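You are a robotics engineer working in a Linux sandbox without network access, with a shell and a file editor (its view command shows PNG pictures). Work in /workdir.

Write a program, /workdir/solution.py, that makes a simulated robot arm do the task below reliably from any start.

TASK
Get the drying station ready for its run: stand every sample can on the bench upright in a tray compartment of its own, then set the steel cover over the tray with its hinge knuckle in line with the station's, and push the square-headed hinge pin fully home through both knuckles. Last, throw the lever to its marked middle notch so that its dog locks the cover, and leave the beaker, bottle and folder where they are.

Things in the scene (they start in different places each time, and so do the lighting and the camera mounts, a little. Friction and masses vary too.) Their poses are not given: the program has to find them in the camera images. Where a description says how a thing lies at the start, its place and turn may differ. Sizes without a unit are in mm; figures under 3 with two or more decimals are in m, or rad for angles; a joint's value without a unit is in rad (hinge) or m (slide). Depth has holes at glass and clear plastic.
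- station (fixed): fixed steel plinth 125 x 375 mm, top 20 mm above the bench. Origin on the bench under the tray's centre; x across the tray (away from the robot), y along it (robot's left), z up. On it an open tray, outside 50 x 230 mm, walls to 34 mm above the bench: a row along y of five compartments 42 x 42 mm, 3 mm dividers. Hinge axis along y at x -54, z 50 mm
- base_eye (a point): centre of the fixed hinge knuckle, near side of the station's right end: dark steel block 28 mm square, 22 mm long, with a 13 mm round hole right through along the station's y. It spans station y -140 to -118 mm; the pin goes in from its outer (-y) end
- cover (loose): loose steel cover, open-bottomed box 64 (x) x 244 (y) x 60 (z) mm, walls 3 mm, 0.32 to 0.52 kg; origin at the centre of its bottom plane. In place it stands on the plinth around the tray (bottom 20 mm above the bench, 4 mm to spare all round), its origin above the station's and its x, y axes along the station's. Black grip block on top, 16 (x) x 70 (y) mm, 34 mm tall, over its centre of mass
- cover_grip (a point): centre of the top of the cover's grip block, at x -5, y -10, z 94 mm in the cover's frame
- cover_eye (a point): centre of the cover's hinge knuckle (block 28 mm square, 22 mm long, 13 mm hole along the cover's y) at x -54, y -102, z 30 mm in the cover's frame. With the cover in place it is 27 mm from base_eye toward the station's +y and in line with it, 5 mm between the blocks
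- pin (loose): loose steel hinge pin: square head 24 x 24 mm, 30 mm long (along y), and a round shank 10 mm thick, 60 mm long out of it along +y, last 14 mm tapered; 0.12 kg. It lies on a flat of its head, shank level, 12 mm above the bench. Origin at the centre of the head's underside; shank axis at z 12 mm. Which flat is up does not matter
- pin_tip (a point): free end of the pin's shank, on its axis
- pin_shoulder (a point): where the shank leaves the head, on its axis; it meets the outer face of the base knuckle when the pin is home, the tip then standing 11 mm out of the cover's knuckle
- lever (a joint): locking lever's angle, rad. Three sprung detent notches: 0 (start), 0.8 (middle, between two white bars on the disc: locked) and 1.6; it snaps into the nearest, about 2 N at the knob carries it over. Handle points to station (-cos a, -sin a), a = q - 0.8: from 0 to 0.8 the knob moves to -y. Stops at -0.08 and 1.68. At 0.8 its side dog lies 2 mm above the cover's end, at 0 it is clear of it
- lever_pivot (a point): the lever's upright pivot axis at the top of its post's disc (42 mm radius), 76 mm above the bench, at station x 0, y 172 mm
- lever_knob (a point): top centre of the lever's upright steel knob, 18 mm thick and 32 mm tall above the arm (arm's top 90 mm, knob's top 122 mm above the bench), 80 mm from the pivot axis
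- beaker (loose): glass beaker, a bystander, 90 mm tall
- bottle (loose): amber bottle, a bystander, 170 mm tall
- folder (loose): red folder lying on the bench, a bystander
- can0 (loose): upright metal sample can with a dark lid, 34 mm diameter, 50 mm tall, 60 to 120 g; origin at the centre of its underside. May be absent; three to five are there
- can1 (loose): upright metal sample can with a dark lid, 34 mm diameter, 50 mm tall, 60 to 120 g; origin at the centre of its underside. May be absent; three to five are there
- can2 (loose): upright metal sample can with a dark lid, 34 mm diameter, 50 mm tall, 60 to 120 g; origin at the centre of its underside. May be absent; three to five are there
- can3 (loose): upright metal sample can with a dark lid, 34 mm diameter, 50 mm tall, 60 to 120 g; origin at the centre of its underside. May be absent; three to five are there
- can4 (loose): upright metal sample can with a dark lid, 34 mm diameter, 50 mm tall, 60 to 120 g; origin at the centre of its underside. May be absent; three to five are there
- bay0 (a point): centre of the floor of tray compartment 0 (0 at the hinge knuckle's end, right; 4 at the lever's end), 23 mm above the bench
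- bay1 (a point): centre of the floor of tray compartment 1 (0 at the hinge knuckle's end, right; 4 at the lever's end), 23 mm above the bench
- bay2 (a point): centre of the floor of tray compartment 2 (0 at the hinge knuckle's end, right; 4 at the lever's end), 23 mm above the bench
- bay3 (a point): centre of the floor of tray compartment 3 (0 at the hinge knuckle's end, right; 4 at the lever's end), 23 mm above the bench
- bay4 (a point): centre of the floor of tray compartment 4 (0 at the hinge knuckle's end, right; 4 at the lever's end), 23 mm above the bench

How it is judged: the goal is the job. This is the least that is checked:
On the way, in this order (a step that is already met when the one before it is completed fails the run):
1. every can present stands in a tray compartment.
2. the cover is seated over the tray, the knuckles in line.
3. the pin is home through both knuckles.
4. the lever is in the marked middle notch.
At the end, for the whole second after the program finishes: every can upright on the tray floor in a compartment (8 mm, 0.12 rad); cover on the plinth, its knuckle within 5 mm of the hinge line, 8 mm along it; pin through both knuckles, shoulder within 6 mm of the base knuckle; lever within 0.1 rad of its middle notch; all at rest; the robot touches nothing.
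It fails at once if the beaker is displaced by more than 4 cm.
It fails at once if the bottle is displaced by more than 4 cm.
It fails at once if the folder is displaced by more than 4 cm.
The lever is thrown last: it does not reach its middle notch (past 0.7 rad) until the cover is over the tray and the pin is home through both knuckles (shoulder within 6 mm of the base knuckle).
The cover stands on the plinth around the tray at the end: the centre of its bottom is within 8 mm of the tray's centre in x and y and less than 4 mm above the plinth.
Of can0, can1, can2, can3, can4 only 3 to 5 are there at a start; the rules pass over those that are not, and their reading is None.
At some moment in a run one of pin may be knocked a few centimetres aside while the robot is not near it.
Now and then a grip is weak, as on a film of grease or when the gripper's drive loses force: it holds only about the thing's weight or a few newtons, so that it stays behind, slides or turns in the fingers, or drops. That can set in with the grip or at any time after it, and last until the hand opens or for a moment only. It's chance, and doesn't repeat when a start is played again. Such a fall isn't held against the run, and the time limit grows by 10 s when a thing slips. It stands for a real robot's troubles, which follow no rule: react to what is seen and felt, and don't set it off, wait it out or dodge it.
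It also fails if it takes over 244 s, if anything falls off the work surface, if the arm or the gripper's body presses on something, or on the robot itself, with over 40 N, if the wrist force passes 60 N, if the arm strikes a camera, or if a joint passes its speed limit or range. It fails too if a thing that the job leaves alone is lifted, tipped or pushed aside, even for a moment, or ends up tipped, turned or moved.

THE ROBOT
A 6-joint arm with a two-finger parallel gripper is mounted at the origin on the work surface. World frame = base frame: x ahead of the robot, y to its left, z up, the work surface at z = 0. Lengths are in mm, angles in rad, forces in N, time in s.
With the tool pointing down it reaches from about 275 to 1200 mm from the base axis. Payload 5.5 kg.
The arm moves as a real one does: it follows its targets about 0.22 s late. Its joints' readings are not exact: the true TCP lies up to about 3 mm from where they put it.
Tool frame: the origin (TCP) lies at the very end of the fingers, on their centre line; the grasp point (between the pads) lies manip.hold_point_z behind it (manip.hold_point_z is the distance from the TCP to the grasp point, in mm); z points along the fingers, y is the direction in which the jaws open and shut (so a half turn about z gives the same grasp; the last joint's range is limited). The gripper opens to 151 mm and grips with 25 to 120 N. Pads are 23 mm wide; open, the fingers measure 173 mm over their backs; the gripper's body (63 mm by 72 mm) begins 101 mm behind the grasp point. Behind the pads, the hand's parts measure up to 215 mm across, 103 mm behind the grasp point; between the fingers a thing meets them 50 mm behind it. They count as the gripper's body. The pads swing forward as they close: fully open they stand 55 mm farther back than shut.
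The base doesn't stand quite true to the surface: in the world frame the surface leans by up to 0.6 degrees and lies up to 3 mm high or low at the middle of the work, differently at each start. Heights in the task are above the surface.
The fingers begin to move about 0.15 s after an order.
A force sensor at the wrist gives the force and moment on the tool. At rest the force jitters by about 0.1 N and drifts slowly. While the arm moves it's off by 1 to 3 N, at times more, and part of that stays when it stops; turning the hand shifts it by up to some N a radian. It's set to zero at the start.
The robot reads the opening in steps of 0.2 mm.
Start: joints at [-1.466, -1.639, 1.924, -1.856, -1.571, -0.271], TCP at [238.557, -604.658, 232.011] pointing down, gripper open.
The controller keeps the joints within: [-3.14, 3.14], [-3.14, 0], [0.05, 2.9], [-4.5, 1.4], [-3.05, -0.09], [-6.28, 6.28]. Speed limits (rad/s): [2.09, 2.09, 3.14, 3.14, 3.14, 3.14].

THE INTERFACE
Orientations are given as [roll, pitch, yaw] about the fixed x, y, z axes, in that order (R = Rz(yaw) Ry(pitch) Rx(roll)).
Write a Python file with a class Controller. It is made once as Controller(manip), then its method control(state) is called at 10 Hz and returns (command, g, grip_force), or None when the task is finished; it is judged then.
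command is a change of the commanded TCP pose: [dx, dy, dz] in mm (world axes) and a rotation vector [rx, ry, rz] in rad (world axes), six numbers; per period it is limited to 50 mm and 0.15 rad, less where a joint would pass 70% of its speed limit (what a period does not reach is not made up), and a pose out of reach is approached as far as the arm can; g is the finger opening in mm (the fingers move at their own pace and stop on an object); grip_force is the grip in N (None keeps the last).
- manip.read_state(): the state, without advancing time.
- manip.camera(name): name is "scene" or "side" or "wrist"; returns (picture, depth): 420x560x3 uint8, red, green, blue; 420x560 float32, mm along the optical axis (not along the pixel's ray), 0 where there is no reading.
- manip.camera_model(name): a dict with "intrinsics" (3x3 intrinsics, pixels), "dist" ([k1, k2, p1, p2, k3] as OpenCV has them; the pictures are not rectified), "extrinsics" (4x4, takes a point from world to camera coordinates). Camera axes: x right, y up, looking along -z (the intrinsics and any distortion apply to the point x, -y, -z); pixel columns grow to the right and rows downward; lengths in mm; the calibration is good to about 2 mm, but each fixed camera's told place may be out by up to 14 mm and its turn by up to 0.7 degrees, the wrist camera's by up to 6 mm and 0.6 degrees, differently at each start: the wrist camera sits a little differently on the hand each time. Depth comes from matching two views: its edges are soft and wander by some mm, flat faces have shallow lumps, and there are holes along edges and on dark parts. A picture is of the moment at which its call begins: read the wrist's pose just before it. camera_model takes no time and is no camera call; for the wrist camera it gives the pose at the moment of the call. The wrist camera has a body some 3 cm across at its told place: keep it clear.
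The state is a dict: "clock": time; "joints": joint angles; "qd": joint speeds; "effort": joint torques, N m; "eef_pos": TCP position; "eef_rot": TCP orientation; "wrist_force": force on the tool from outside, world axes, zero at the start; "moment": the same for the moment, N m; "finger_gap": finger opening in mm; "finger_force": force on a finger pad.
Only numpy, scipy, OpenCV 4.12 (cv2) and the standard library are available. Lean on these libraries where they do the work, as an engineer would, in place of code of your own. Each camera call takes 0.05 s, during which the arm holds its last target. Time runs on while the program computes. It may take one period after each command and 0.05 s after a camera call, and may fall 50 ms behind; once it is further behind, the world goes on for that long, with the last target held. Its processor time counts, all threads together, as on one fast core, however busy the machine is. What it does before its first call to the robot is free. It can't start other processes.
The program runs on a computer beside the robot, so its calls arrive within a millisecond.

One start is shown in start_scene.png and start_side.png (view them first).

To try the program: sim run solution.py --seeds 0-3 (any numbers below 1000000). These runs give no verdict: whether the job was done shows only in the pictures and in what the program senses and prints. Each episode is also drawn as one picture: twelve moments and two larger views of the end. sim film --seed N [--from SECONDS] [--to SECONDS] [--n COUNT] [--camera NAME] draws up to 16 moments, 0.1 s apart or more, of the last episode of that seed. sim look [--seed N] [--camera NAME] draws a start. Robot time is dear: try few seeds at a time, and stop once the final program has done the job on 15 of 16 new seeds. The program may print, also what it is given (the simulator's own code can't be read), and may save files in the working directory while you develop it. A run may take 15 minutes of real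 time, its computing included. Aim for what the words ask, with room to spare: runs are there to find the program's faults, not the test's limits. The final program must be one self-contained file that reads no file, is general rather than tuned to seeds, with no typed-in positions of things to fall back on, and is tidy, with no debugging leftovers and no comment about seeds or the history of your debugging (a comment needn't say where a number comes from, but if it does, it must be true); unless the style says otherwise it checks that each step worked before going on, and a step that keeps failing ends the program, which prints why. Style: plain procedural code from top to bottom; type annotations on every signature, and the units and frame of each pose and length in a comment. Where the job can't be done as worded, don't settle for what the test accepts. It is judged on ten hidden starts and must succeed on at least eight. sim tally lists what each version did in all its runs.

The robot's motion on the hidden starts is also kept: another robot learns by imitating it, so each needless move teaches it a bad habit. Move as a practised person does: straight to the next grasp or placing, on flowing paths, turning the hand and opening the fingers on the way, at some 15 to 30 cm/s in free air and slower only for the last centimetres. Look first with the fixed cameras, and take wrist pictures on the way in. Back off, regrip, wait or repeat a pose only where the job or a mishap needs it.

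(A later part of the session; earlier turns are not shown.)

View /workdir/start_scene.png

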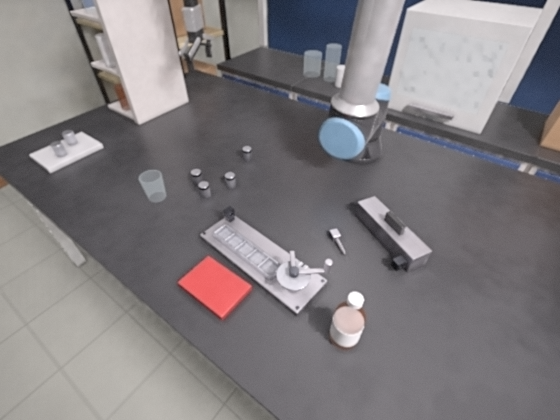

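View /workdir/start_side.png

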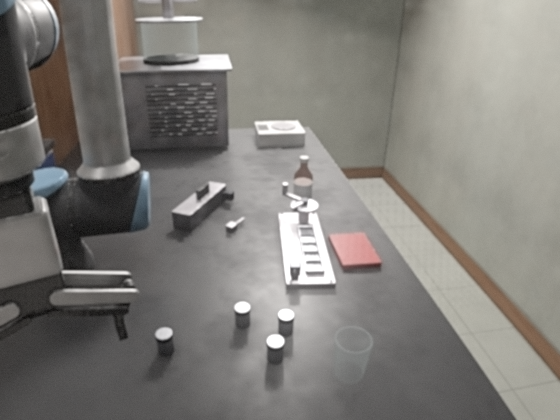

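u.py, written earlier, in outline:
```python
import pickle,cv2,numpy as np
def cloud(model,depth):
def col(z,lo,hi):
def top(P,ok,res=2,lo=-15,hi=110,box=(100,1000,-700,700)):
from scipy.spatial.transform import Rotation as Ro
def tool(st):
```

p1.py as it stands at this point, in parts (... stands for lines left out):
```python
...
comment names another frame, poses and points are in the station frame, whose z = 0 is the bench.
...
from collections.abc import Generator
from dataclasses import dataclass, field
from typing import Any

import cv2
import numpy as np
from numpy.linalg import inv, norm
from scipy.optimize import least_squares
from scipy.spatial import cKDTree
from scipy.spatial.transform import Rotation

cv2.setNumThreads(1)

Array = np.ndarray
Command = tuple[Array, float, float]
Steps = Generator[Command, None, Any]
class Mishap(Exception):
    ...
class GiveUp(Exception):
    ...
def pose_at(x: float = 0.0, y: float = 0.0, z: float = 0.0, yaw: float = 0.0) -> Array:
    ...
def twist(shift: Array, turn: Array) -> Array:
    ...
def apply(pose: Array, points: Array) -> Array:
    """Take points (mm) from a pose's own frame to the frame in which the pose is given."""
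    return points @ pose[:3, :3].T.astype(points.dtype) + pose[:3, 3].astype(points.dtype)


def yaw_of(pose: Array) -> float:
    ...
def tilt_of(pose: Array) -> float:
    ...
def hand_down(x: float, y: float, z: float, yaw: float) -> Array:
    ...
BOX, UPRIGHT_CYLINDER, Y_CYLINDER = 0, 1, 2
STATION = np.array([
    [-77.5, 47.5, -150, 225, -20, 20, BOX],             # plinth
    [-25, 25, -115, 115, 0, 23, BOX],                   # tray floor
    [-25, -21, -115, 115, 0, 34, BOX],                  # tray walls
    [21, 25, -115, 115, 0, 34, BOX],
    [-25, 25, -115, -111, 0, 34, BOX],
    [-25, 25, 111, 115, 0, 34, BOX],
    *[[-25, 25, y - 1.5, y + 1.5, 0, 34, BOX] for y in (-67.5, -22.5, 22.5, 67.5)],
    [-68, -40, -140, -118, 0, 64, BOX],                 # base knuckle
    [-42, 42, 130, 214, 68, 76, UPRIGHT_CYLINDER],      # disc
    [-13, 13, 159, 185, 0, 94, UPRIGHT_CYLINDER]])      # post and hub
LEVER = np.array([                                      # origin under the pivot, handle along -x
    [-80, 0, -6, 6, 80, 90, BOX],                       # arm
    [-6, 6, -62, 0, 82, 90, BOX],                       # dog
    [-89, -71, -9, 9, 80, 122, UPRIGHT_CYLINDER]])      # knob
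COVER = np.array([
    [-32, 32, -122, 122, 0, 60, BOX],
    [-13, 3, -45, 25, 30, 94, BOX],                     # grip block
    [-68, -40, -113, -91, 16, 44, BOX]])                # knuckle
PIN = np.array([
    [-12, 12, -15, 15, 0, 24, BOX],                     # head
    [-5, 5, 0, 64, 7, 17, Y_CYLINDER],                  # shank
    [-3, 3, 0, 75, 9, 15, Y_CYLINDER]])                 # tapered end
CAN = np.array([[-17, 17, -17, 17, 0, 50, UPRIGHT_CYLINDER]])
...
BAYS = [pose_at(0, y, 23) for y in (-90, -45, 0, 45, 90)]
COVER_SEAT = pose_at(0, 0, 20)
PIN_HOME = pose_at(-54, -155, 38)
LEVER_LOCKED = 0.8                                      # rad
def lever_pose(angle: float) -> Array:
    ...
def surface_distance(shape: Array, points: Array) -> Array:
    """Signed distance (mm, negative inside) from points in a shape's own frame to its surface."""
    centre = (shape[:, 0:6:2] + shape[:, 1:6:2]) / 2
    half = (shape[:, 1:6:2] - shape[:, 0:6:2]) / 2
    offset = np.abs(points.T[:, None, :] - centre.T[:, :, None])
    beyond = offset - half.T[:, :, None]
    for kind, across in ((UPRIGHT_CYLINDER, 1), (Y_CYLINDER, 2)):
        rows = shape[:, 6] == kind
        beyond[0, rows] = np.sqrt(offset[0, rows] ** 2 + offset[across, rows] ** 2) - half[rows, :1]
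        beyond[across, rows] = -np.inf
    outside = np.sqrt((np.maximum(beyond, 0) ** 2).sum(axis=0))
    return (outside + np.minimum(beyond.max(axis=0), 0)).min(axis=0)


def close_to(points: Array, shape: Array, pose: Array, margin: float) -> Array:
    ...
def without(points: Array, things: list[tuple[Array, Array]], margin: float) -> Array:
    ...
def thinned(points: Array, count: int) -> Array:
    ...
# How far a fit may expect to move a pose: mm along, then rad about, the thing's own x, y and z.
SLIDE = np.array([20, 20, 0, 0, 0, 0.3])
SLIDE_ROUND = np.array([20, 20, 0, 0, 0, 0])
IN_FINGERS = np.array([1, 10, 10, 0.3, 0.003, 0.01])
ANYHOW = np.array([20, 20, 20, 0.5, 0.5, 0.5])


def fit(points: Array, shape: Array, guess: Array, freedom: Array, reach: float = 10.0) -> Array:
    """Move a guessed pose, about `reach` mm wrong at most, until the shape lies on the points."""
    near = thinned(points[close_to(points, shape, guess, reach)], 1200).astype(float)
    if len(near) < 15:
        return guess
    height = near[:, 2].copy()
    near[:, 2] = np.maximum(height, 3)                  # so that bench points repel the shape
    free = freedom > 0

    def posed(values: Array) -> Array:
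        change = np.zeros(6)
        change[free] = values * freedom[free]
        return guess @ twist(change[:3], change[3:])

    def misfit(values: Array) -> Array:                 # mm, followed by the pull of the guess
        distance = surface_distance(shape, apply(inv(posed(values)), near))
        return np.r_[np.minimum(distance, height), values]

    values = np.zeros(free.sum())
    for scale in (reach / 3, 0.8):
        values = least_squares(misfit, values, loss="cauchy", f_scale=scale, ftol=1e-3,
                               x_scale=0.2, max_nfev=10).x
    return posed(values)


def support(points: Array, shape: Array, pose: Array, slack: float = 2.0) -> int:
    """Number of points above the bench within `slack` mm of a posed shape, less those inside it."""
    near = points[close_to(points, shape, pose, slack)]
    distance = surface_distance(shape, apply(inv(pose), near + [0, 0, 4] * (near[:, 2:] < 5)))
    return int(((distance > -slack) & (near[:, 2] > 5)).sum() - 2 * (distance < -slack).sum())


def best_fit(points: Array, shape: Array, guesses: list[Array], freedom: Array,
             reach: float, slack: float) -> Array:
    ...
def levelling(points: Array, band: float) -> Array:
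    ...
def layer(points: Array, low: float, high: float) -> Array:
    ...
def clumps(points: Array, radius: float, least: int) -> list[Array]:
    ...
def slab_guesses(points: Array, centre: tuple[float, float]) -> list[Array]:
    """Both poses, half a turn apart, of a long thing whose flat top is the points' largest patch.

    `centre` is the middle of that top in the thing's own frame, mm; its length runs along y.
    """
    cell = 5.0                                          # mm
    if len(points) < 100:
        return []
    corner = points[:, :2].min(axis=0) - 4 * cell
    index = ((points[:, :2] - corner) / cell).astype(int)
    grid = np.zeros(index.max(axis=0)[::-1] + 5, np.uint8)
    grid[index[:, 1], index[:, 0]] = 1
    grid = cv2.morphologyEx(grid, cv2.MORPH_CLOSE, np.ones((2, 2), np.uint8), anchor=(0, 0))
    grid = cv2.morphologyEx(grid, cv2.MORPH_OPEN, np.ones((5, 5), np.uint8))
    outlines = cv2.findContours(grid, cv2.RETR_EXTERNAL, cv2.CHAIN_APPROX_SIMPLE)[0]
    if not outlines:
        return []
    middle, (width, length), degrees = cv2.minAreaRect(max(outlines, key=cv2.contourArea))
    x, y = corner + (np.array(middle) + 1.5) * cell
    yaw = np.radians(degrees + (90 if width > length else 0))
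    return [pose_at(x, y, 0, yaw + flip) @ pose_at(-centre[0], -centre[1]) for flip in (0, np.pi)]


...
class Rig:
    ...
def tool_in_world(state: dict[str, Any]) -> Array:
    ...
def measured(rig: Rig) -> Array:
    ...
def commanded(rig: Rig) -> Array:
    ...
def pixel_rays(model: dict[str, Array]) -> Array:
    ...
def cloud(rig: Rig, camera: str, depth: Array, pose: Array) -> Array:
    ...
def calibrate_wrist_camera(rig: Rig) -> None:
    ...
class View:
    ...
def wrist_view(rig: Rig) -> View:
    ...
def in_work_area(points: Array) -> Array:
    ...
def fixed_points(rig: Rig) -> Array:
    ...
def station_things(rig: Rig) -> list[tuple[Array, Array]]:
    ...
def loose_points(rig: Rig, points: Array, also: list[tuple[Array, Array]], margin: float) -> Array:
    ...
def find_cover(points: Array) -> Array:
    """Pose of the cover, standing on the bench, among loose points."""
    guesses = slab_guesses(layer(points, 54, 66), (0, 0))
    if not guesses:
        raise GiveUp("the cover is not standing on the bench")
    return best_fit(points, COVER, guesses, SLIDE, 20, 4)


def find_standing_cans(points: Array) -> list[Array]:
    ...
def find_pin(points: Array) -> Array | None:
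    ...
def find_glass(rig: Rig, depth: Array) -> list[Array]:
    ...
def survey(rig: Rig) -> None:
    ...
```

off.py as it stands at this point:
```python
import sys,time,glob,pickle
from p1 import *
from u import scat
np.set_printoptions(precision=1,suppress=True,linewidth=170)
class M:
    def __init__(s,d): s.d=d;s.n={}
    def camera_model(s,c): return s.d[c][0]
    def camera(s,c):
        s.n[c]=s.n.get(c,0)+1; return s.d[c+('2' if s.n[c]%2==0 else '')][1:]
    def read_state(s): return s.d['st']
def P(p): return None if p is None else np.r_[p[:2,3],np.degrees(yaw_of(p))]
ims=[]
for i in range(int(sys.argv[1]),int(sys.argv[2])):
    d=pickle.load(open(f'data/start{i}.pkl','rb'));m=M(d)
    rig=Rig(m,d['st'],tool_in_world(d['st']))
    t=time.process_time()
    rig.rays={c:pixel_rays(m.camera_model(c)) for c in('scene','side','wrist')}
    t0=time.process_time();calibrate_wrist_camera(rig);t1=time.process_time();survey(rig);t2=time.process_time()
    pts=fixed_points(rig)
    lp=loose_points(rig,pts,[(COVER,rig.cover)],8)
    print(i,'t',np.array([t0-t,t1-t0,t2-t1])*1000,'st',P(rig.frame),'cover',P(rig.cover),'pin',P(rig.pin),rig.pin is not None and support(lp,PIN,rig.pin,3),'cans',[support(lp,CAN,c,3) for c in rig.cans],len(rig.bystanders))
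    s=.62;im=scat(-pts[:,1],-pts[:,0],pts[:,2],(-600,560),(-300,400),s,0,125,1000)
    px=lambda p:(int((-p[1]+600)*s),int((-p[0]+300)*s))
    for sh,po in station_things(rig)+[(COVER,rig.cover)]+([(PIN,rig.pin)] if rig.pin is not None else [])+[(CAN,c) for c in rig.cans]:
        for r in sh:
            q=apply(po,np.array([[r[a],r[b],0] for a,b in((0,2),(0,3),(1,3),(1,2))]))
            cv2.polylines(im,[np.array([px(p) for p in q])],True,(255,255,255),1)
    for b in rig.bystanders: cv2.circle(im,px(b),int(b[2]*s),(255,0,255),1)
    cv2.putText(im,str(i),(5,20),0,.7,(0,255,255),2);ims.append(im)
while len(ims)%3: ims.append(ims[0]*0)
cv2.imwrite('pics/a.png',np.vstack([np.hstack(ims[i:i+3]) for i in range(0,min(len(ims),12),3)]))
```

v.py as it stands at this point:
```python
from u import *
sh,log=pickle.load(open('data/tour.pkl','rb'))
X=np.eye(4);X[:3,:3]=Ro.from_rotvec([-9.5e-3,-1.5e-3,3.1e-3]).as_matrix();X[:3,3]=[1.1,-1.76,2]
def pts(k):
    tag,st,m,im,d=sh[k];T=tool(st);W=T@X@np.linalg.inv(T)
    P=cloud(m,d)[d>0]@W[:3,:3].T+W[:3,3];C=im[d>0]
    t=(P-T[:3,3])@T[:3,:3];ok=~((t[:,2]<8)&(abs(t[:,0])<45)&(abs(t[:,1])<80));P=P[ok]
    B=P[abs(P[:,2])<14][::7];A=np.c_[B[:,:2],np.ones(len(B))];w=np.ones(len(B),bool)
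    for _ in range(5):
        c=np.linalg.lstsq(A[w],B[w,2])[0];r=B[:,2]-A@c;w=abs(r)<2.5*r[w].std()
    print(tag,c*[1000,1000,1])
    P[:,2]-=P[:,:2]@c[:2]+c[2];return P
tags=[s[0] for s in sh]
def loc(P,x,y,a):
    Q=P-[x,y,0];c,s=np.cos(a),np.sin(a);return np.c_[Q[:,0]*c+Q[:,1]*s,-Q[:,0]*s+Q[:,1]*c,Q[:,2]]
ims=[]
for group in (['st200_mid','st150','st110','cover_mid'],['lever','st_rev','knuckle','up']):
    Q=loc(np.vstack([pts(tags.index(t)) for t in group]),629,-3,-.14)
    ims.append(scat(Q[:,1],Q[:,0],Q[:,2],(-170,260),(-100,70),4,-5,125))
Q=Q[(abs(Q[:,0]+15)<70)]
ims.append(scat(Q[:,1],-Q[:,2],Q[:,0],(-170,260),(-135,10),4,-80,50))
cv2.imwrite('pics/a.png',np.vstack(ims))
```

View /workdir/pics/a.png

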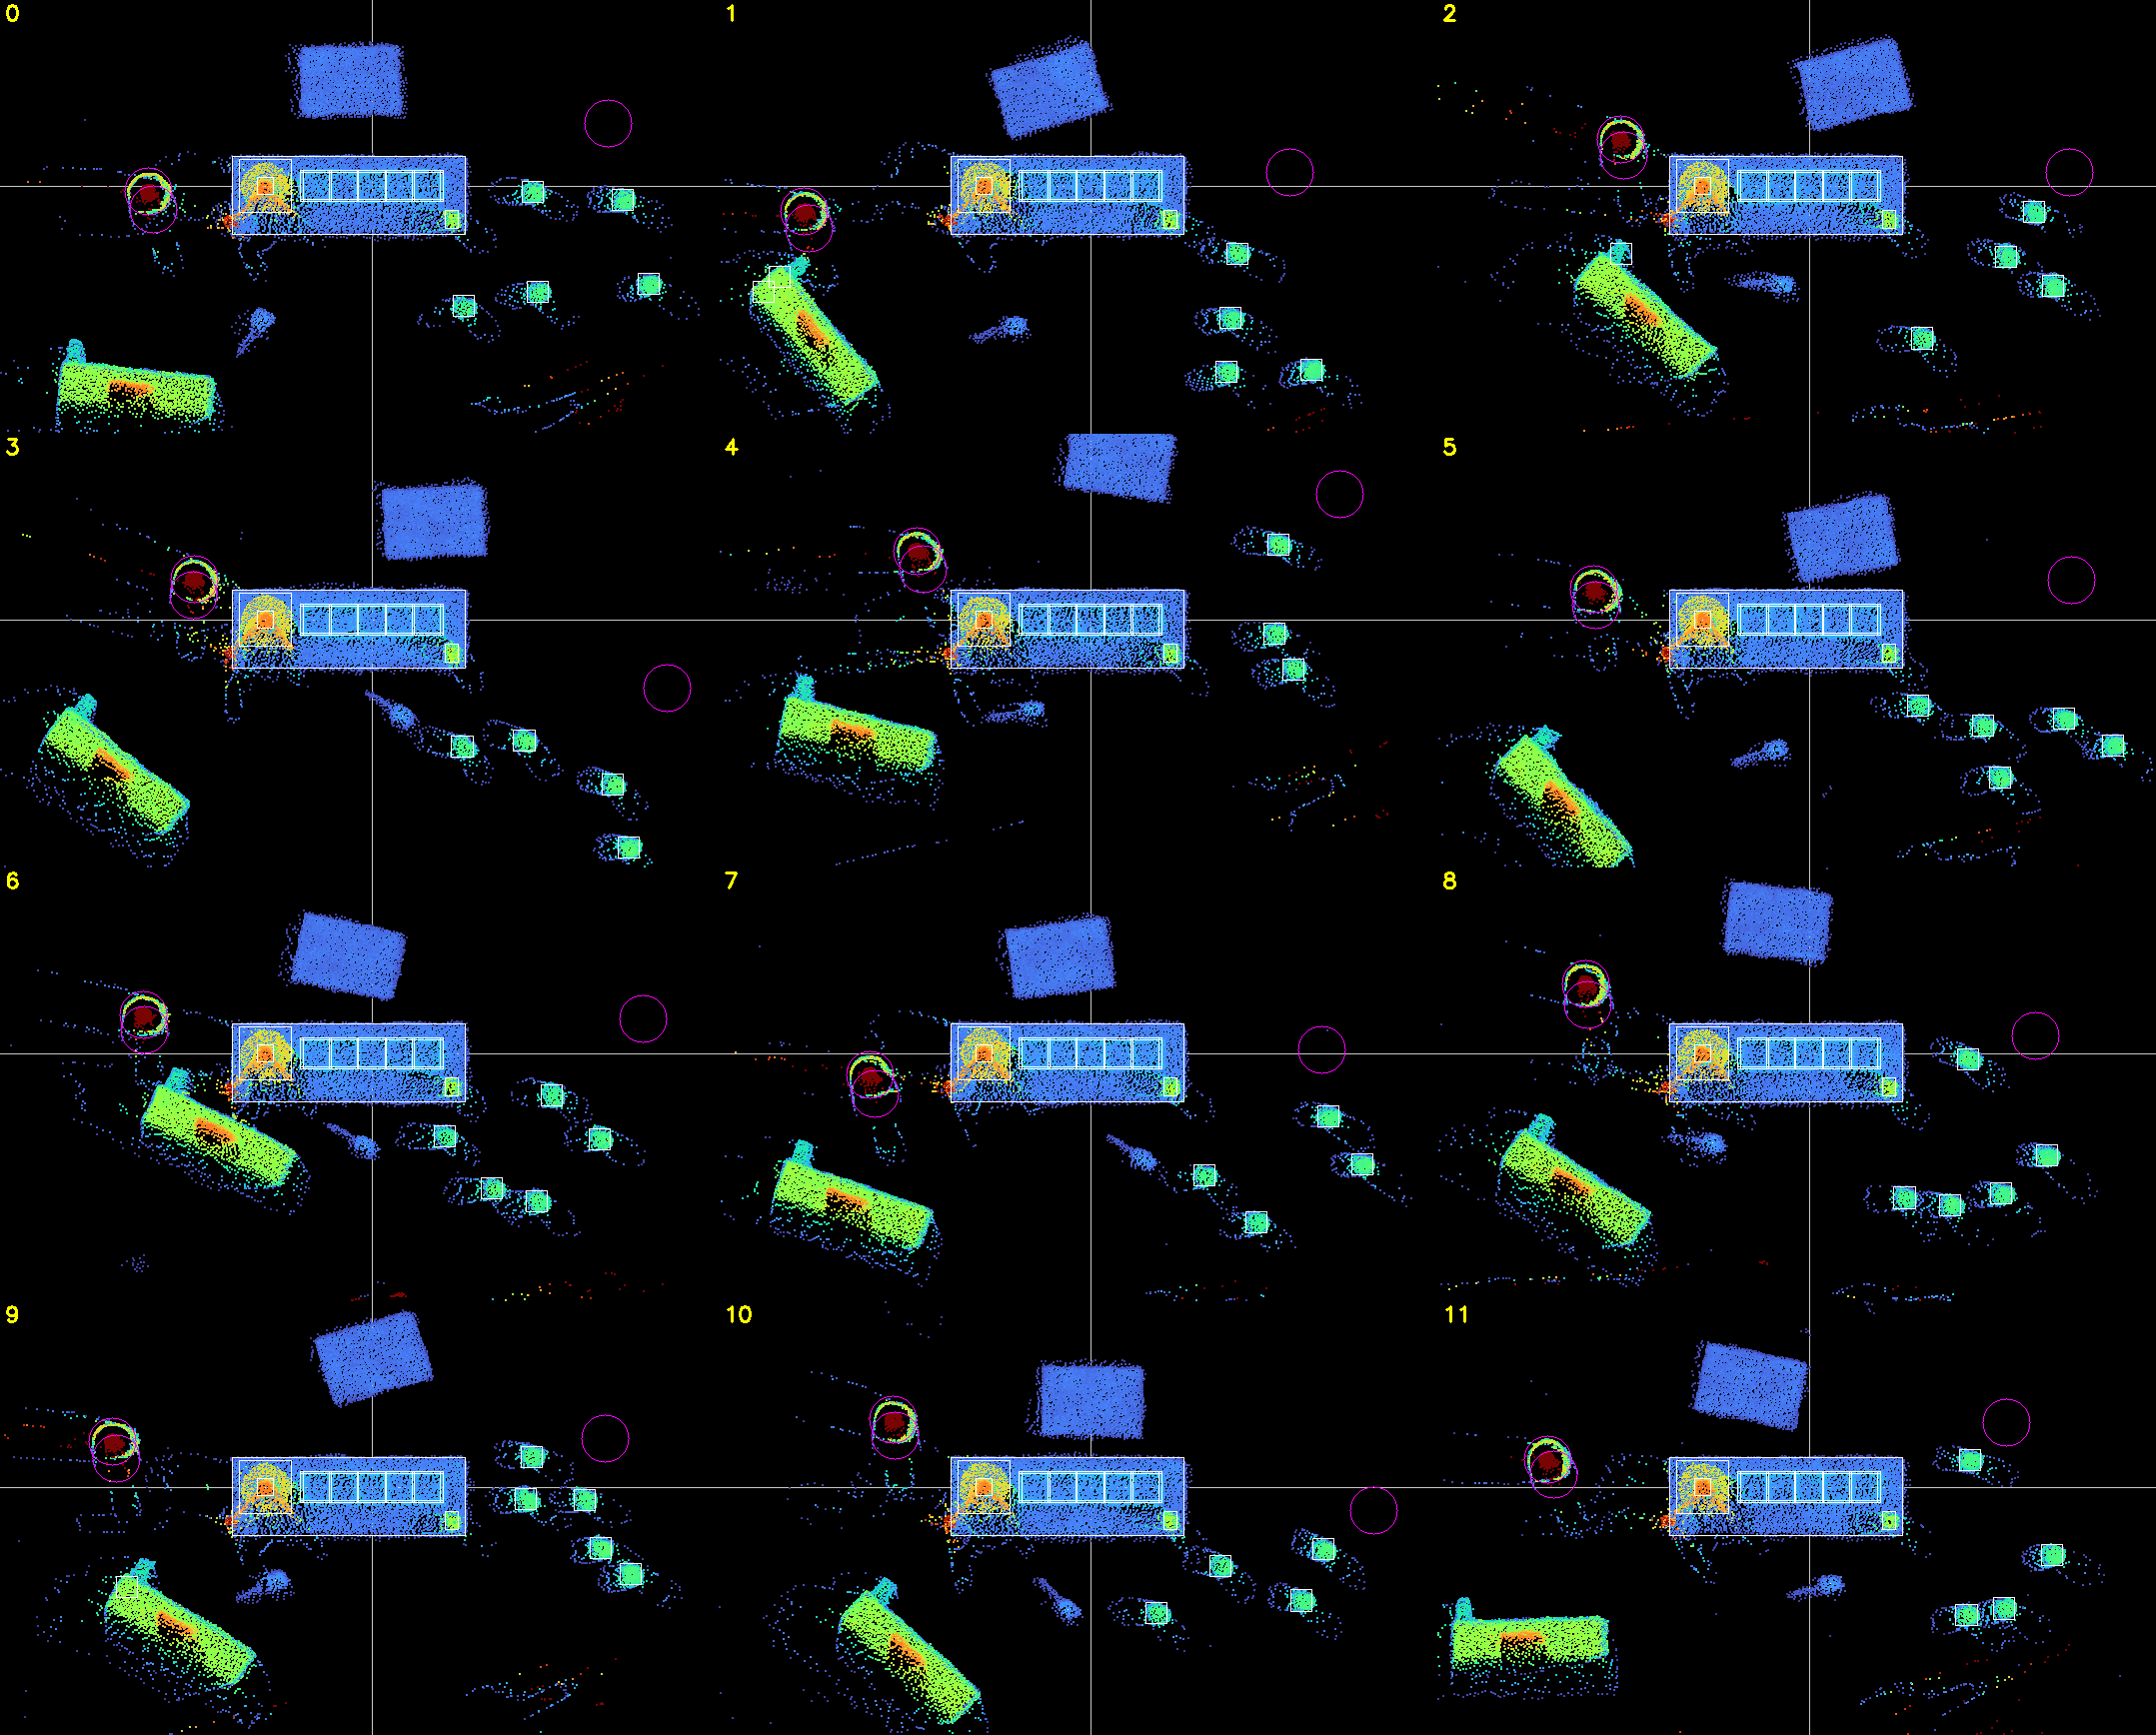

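```bash
cd /workdir; python3 - <<'E'
s=open('p1.py').read()
a=s.index('def fit(');b=s.index('def support(')
s=s[:a]+'''def fit(points: Array, shape: Array, guess: Array, freedom: Array, reach: float = 10.0) -> Array:
    """Move a guessed pose, about `reach` mm wrong at most, until the shape lies on the points.

    Reweighted least squares that trusts ever fewer outliers; the bench counts as a surface too.
    """
    near = thinned(points[close_to(points, shape, guess, reach)], 1500).astype(np.float32)
    if len(near) < 15:
        return guess
    height = near[:, 2].copy()
    near[:, 2] = np.maximum(height, 3)                  # so that bench points repel the shape
    probes = np.vstack([np.zeros(3), 0.05 * np.eye(3)]).astype(np.float32)[:, None]
    pose, moved = guess, np.zeros(6)
    for scale in np.r_[np.geomspace(reach, 0.8, 9), 0.8, 0.8]:
        local = apply(inv(pose), near)
        distance = surface_distance(shape, (local + probes).reshape(-1, 3)).reshape(4, -1)
        normal = (distance[1:] - distance[0]).T / 0.05
        slope = np.c_[normal, np.cross(local, normal)] * freedom
        weight = (distance[0] < height) / (1 + (distance[0] / scale) ** 2) ** 2
        step = np.linalg.solve((slope.T * weight) @ slope + np.eye(6),
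                               slope.T @ (weight * distance[0]) - moved)
        moved += step
        pose = pose @ twist(*np.split(step * freedom, 2))
    return pose


'''+s[b:]
s=s.replace('from scipy.optimize import least_squares\n','')
s=s.replace('''    return points @ pose[:3, :3].T.astype(points.dtype) + pose[:3, 3].astype(points.dtype)''','''    pose = pose.astype(np.result_type(points, np.float32))
    return points @ pose[:3, :3].T + pose[:3, 3]''')
s=s.replace('''    centre = (shape[:, 0:6:2] + shape[:, 1:6:2]) / 2
    half = (shape[:, 1:6:2] - shape[:, 0:6:2]) / 2
    offset = np.abs(points.T[:, None, :] - centre.T[:, :, None])
''','''    centre = (shape[:, 0:6:2] + shape[:, 1:6:2]).astype(np.float32) / 2
    half = (shape[:, 1:6:2] - shape[:, 0:6:2]).astype(np.float32) / 2
    offset = np.abs(np.ascontiguousarray(points.T)[:, None, :] - centre.T.copy()[:, :, None])
''')
s=s.replace("beyond = offset - half.T[:, :, None]","beyond = offset - half.T.copy()[:, :, None]")
open('p1.py','w').write(s)
E
export OMP_NUM_THREADS=1 OPENBLAS_NUM_THREADS=1; python3 off.py 0 12;  python3 -m cProfile -s cumtime off.py 0 4 | head -45
```

```text
0 t [147.3  50.5 416.2] st [618.7 -20.8  -8.6] cover [-329.   383.4  174.3] pin [-216.   180.6   57.5] 207 cans [516, 451, 445, 345, 188] 3
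1 t [115.6  47.2 436.1] st [ 692.2 -108.2   -7.2] cover [-281.6  414.9  129.6] pin [-226.7  119.5   16.8] 109 cans [461, 401, 374, 356, -24, 101] 3
2 t [107.1  49.5 433. ] st [638.6  -3.5   1.5] cover [-231.8  241.4  139.4] pin [-156.9   45.8   -0.1] 199 cans [403, 309, 358, 345, -73, 76] 3
3 t [109.8  49.2 430.9] st [688.3  47.9   7.7] cover [-266.5  387.1  141.3] pin [-155.9  -49.2  -33.4] 199 cans [487, 402, 418, 330, 98] 3
4 t [115.2  53.8 377.1] st [529.8  37.7  -6.9] cover [-183.7  377.9  165. ] pin [-144.2   95.8   12.3] 157 cans [334, 358, 343] 3
5 t [103.6  39.7 412.8] st [644.8   5.7  -3.4] cover [-265.9  427.9  -47.3] pin [-209.9   55.7   19.6] 192 cans [467, 349, 335, 380, 279, 91] 3
6 t [126.1  53.5 469.5] st [666.7   4.1  -2. ] cover [-149.9  213.9  153.6] pin [-150.1   11.   -30.4] 128 cans [384, 307, 212, 276, 212, -48, 65] 3
7 t [118.3  56.8 444.8] st [658.1 -54.2  -4.4] cover [-253.2  353.7  161.2] pin [-171.8  -83.7  -34.4] 137 cans [452, 506, 312, 322, -105] 3
8 t [116.1  59.6 471.2] st [616.  -83.3   4.8] cover [-241.2  342.2  146.1] pin [-143.7  156.7   -9.6] 172 cans [451, 424, 410, 403, 330, -10] 3
9 t [152.8  58.6 495.9] st [577.9 -37.6  -5.9] cover [-230.5  312.   148.5] pin [-149.9  154.3   24.2] 181 cans [544, 469, 401, 465, 344] 3
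10 t [128.9  49.1 417.8] st [649.2  14.5   5.1] cover [-306.3  256.4  138.5] pin [-198.5   36.7  -48.2] 107 cans [471, 371, 353, 319, 12, 55] 3
11 t [110.4  50.9 363.7] st [ 596.  -105.1   -7.8] cover [-246.7  453.1 -178.4] pin [-155.6  -34.8   20.1] 188 cans [504, 374, 336, 452] 3
0 t [136.9  53.6 428.6] st [618.7 -20.8  -8.6] cover [-329.   383.4  174.3] pin [-216.   180.6   57.5] 207 cans [516, 451, 445, 345, 188] 3
1 t [120.2  54.9 473. ] st [ 692.2 -108.2   -7.2] cover [-281.6  414.9  129.6] pin [-226.7  119.5   16.8] 109 cans [461, 401, 374, 356, -24, 101] 3
2 t [108.6  54.5 458.5] st [638.6  -3.5   1.5] cover [-231.8  241.4  139.4] pin [-156.9   45.8   -0.1] 199 cans [403, 309, 358, 345, -73, 76] 3
3 t [112.3  53.4 429.2] st [688.3  47.9   7.7] cover [-266.5  387.1  141.3] pin [-155.9  -49.2  -33.4] 199 cans [487, 402, 418, 330, 98] 3
         697722 function calls (683056 primitive calls) in 3.741 seconds

   Ordered by: cumulative time

   ncalls  tottime  percall  cumtime  percall filename:lineno(function)
    381/1    0.010    0.000    3.742    3.742 {built-in method builtins.exec}
        1    0.006    0.006    3.742    3.742 off.py:1(<module>)
       56    0.006    0.000    2.684    0.048 __init__.py:1(<module>)
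        4    0.233    0.058    1.793    0.448 p1.py:436(survey)
       56    0.192    0.003    0.987    0.018 p1.py:152(fit)
    471/4    0.005    0.000    0.944    0.236 <frozen importlib._bootstrap>:1349(_find_and_load)
    470/4    0.004    0.000    0.943    0.236 <frozen importlib._bootstrap>:1304(_find_and_load_unlocked)
    450/4    0.003    0.000    0.943    0.236 <frozen importlib._bootstrap>:911(_load_unlocked)
    365/4    0.002    0.000    0.942    0.236 <frozen importlib._bootstrap_external>:1017(exec_module)
  1108/10    0.005    0.000    0.940    0.094 <frozen importlib._bootstrap>:480(_call_with_frames_removed)
        1    0.000    0.000    0.915    0.915 p1.py:1(<module>)
   453/44    0.001    0.000    0.716    0.016 {built-in method builtins.__import__}
     1095    0.002    0.000    0.565    0.001 {built-in method builtins.max}
    64/26    0.000    0.000    0.558    0.021 <frozen importlib._bootstrap_external>:1323(exec_module)
    64/26    0.022    0.000    0.558    0.021 {built-in method _imp.exec_dynamic}
   341/89    0.002    0.000    0.542    0.006 <frozen importlib._bootstrap>:1398(_handle_fromlist)
       12    0.000    0.000    0.495    0.041 p1.py:184(best_fit)
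       12    0.010    0.001    0.478    0.040 p1.py:284(pixel_rays)
     1030    0.387    0.000    0.476    0.000 p1.py:110(surface_distance)
       32    0.000    0.000    0.430    0.013 p1.py:187(<genexpr>)
       12    0.370    0.031    0.370    0.031 {undistortPoints}
        1    0.000    0.000    0.339    0.339 _kdtree.py:1(<module>)
      358    0.088    0.000    0.325    0.001 p1.py:124(close_to)
        2    0.000    0.000    0.318    0.159 _base.py:1(<module>)
        1    0.000    0.000    0.301    0.301 _sputils.py:1(<module>)
        4    0.000    0.000    0.300    0.075 p1.py:403(find_standing_cans)
        1    0.000    0.000    0.299    0.299 _util.py:1(<module>)
        1    0.000    0.000    0.296    0.296 _array_api.py:1(<module>)
6301/5676    0.004    0.000    0.246    0.000 {built-in method builtins.hasattr}
        9    0.000    0.000    0.241    0.027 __init__.py:707(__getattr__)
        4    0.083    0.021    0.216    0.054 p1.py:297(calibrate_wrist_camera)
       12    0.076    0.006    0.188    0.016 p1.py:386(loose_points)
      365    0.006    0.000    0.177    0.000 <frozen importlib._bootstrap_external>:1090(get_code)
      102    0.000    0.000    0.165    0.002 _docscrape.py:579(__init__)
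        8    0.060    0.007    0.151    0.019 p1.py:366(fixed_points)
     5445    0.150    0.000    0.150    0.000 {method 'reduce' of 'numpy.ufunc' objects}
```

```bash
cd /workdir; cat > dbg.py <<'E'
import p1,pickle
from p1 import *
from u import scat
exec(open('off.py').read().split('ims=[]')[0])
d=pickle.load(open(f'data/start6.pkl','rb'));m=M(d)
rig=Rig(m,d['st'],tool_in_world(d['st']))
rig.rays={c:pixel_rays(m.camera_model(c)) for c in('scene','side','wrist')}
survey(rig)
pts=loose_points(rig,fixed_points(rig),[],8)
for g in slab_guesses(layer(pts,54,66),(0,0)):
    f=fit(pts,COVER,g,SLIDE,20);print(P(g),P(f),support(pts,COVER,f,4),support(pts,COVER,g,4))
q=apply(inv(g),pts)
q=q[abs(q[:,0])<90]
cv2.imwrite('pics/a.png',np.vstack([scat(q[:,1],q[:,0],q[:,2],(-200,200),(-90,90),3,0,100),scat(q[:,1],-q[:,2],q[:,0],(-200,200),(-110,0),3,-50,50)]))
E
python3 dbg.py
```

View /workdir/pics/a.png

```text
[-155.4  195.5  153.4] [-149.6  214.2  153.5] 1791 649
[-155.4  195.5  -26.6] [-149.6  214.3  -26.5] 1628 647
```

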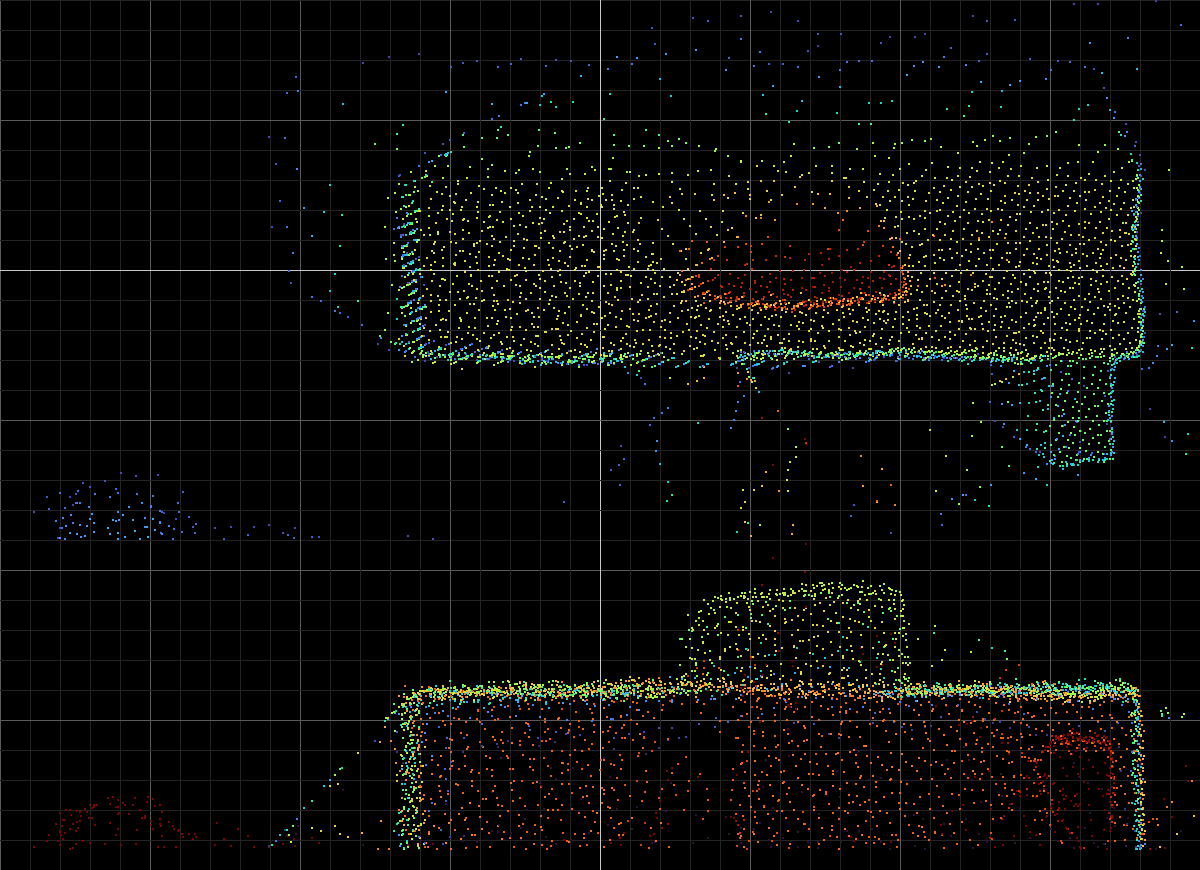

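```bash
cd /workdir; python3 - <<'E'
s=open('p1.py').read()
s=s.replace("np.ones((2, 2), np.uint8), anchor=(0, 0))","np.ones((3, 3), np.uint8))").replace("np.array(middle) + 1.5","np.array(middle) + 0.5").replace("layer(points, 54, 66), (0, 0)","layer(points, 54, 100), (0, 0)")
open('p1.py','w').write(s)
E
export OMP_NUM_THREADS=1 OPENBLAS_NUM_THREADS=1; python3 off.py 0 12
cat > dbg.py <<'E'
from p1 import *
exec(open('off.py').read().split('ims=[]')[0])
np.set_printoptions(precision=2)
d=pickle.load(open(f'data/start0.pkl','rb'));m=M(d)
rig=Rig(m,d['st'],tool_in_world(d['st']))
rig.rays={c:pixel_rays(m.camera_model(c)) for c in('scene','side','wrist')}
calibrate_wrist_camera(rig);survey(rig)
F=rig.frame.copy()
sh,log=pickle.load(open('data/tour.pkl','rb'))
for tag,st,mod,im,dep in sh[6:]:
    m.d={'st':st,'wrist':(mod,im,dep),'wrist2':(mod,im,dep)}
    rig.frame=F.copy();t=time.process_time();v=wrist_view(rig);t1=time.process_time()
    s=fit(v.points,STATION,pose_at(),SLIDE,20);t2=time.process_time()
    print(tag,len(v.points),round(1000*(t1-t)),round(1000*(t2-t1)),'st',P(rig.frame@s),support(v.points,STATION,s),end=' ')
    for n,S,g,f in [('cov',COVER,rig.cover,SLIDE),('pin',PIN,rig.pin,SLIDE)]+[(f'c{k}',CAN,c,SLIDE_ROUND) for k,c in enumerate(rig.cans)]:
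        p=fit(v.points,S,g,f,20);k=support(v.points,S,p)
        if k>40: print(n,P(rig.frame@p),k,end=' ')
    print()
E
python3 dbg.py
```

```text
0 t [138.8  50.8 411.4] st [618.6 -20.7  -8.6] cover [-328.4  383.9  174.2] pin [-216.   180.6   57.3] 207 cans [501, 448, 443, 345, 185] 3
1 t [114.2  48.8 420.8] st [ 692.1 -108.2   -7.3] cover [-243.   446.8  129.8] pin [-226.8  118.9   17.9] 117 cans [442, 351, 371, 331] 3
2 t [110.4  53.2 419.4] st [638.5  -3.3   1.7] cover [-210.4  266.1  139.5] pin [-156.9   46.3   -0.2] 177 cans [392, 303, 353, 321] 3
3 t [105.5  50.9 412.7] st [688.2  47.9   7.6] cover [-244.2  415.3  141.6] pin [-155.7  -49.3  -33.6] 208 cans [494, 382, 414, 304] 3
4 t [115.6  54.5 390.1] st [529.9  37.7  -7. ] cover [-184.   377.5  165.1] pin [-144.3   95.8   12.6] 158 cans [337, 361, 343] 3
5 t [111.4  52.6 427.5] st [644.8   5.7  -3.4] cover [-300.9  395.9  133.5] pin [-209.9   55.7   19.6] 192 cans [467, 349, 335, 380, 279] 3
6 t [110.4  53.1 405.2] st [666.6   4.1  -2.1] cover [-132.7  248.   153.7] pin [-149.6   10.7  -30.3] 131 cans [367, 305, 194, 258, 194] 3
7 t [106.3  48.4 401. ] st [658.2 -54.3  -4.5] cover [-242.9  386.   161.2] pin [-171.9  -83.8  -34.3] 137 cans [459, 516, 306, 310] 3
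8 t [109.3  60.2 442.4] st [616.  -83.1   4.8] cover [-215.9  379.7  146.2] pin [-143.8  156.2   -9.6] 172 cans [453, 433, 399, 403, 327] 3
9 t [112.3  50.9 468.9] st [577.8 -37.8  -6. ] cover [-230.8  312.1  148.4] pin [-149.9  154.6   24.3] 184 cans [547, 464, 398, 464, 335] 3
10 t [137.7  54.2 439.5] st [649.   14.4   5.1] cover [-274.3  292.2  138.5] pin [-198.3   36.9  -48.4] 107 cans [468, 367, 361, 317] 3
11 t [110.6  51.6 415. ] st [ 595.9 -104.9   -7.9] cover [-247.2  452.6 -178.2] pin [-155.5  -34.8   20.2] 185 cans [497, 388, 346, 461] 3
cans_mid 33172 43 29 st [629.64 -22.1   -8.74] 3713 c0 [ 398.9  -435.94   -8.6 ] 540 c1 [ 539.42 -418.29   -8.6 ] 703 c2 [ 576.49 -275.94   -8.6 ] 785 c3 [ 416.14 -257.94   -8.6 ] 594 
cans 31290 18 28 st [628.59 -19.84  -8.53] 1684 c0 [ 398.56 -435.7    -8.6 ] 723 c1 [ 537.77 -416.84   -8.6 ] 670 c2 [ 576.28 -274.98   -8.6 ] 735 c3 [ 415.01 -256.51   -8.6 ] 913 c4 [ 411.92 -137.48   -8.6 ] 150 
st200_mid 35067 14 29 st [627.21 -18.51  -9.15] 5734 c2 [ 574.41 -272.77   -8.6 ] 488 c3 [ 413.59 -255.37   -8.6 ] 1019 c4 [ 410.33 -133.88   -8.6 ] 844 
st200 38567 14 35 st [625.1  -17.08  -8.67] 9821 cov [363.64 411.06 165.13] 2026 c4 [ 408.11 -132.76   -8.6 ] 904 
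st110 38649 18 38 st [625.71 -18.28  -8.79] 11856 cov [363.86 409.67 165.45] 425 pin [440.27 194.24  44.81] 351 c4 [ 409.   -133.67   -8.6 ] 1288 
st150 40222 22 32 st [624.73 -17.57  -8.8 ] 9433 cov [361.37 411.54 165.73] 4343 pin [442.56 192.91  46.83] 654 
cover_mid 37102 22 29 st [622.35 -17.88  -9.14] 4086 cov [358.77 411.02 165.4 ] 3275 pin [438.7  192.57  45.44] 818 
cover 30028 13 20 st [628.54 -18.25  -6.84] 362 cov [356.36 411.17 166.39] 3639 pin [435.48 195.22  47.29] 247 
cover120 28825 9 8 st [618.62 -20.66  -8.6 ] 0 cov [356.71 410.25 165.5 ] 4811 pin [437.02 196.97  50.19] 108 
pin 36924 9 21 st [623.02 -22.9   -9.23] 7200 cov [359.47 406.9  166.04] 1637 pin [441.06 187.12  46.03] 916 
pin60 32905 14 21 st [623.46 -22.88  -9.27] 6588 cov [359.71 407.   165.84] 2055 pin [441.2  187.13  45.54] 1171 
up 37049 10 22 st [624.82 -23.13  -9.06] 9062 pin [441.74 187.18  45.86] 912 
st_rev 37505 15 21 st [627.08 -22.27  -8.85] 9626 c3 [ 412.94 -258.3    -8.6 ] 784 c4 [ 409.35 -138.29   -8.6 ] 819 
knuckle 34655 14 23 st [628.03 -23.24  -8.54] 7092 c0 [ 398.5  -438.02   -8.6 ] 882 c2 [ 575.23 -277.61   -8.6 ] 310 c3 [ 414.54 -260.58   -8.6 ] 1150 c4 [ 410.97 -139.04   -8.6 ] 1183 
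lever 36922 15 21 st [624.77 -22.61  -9.18] 5180 cov [360.29 407.2  165.97] 1497 pin [440.69 189.3   46.72] 807 c4 [ 407.12 -136.92   -8.6 ] 740
```

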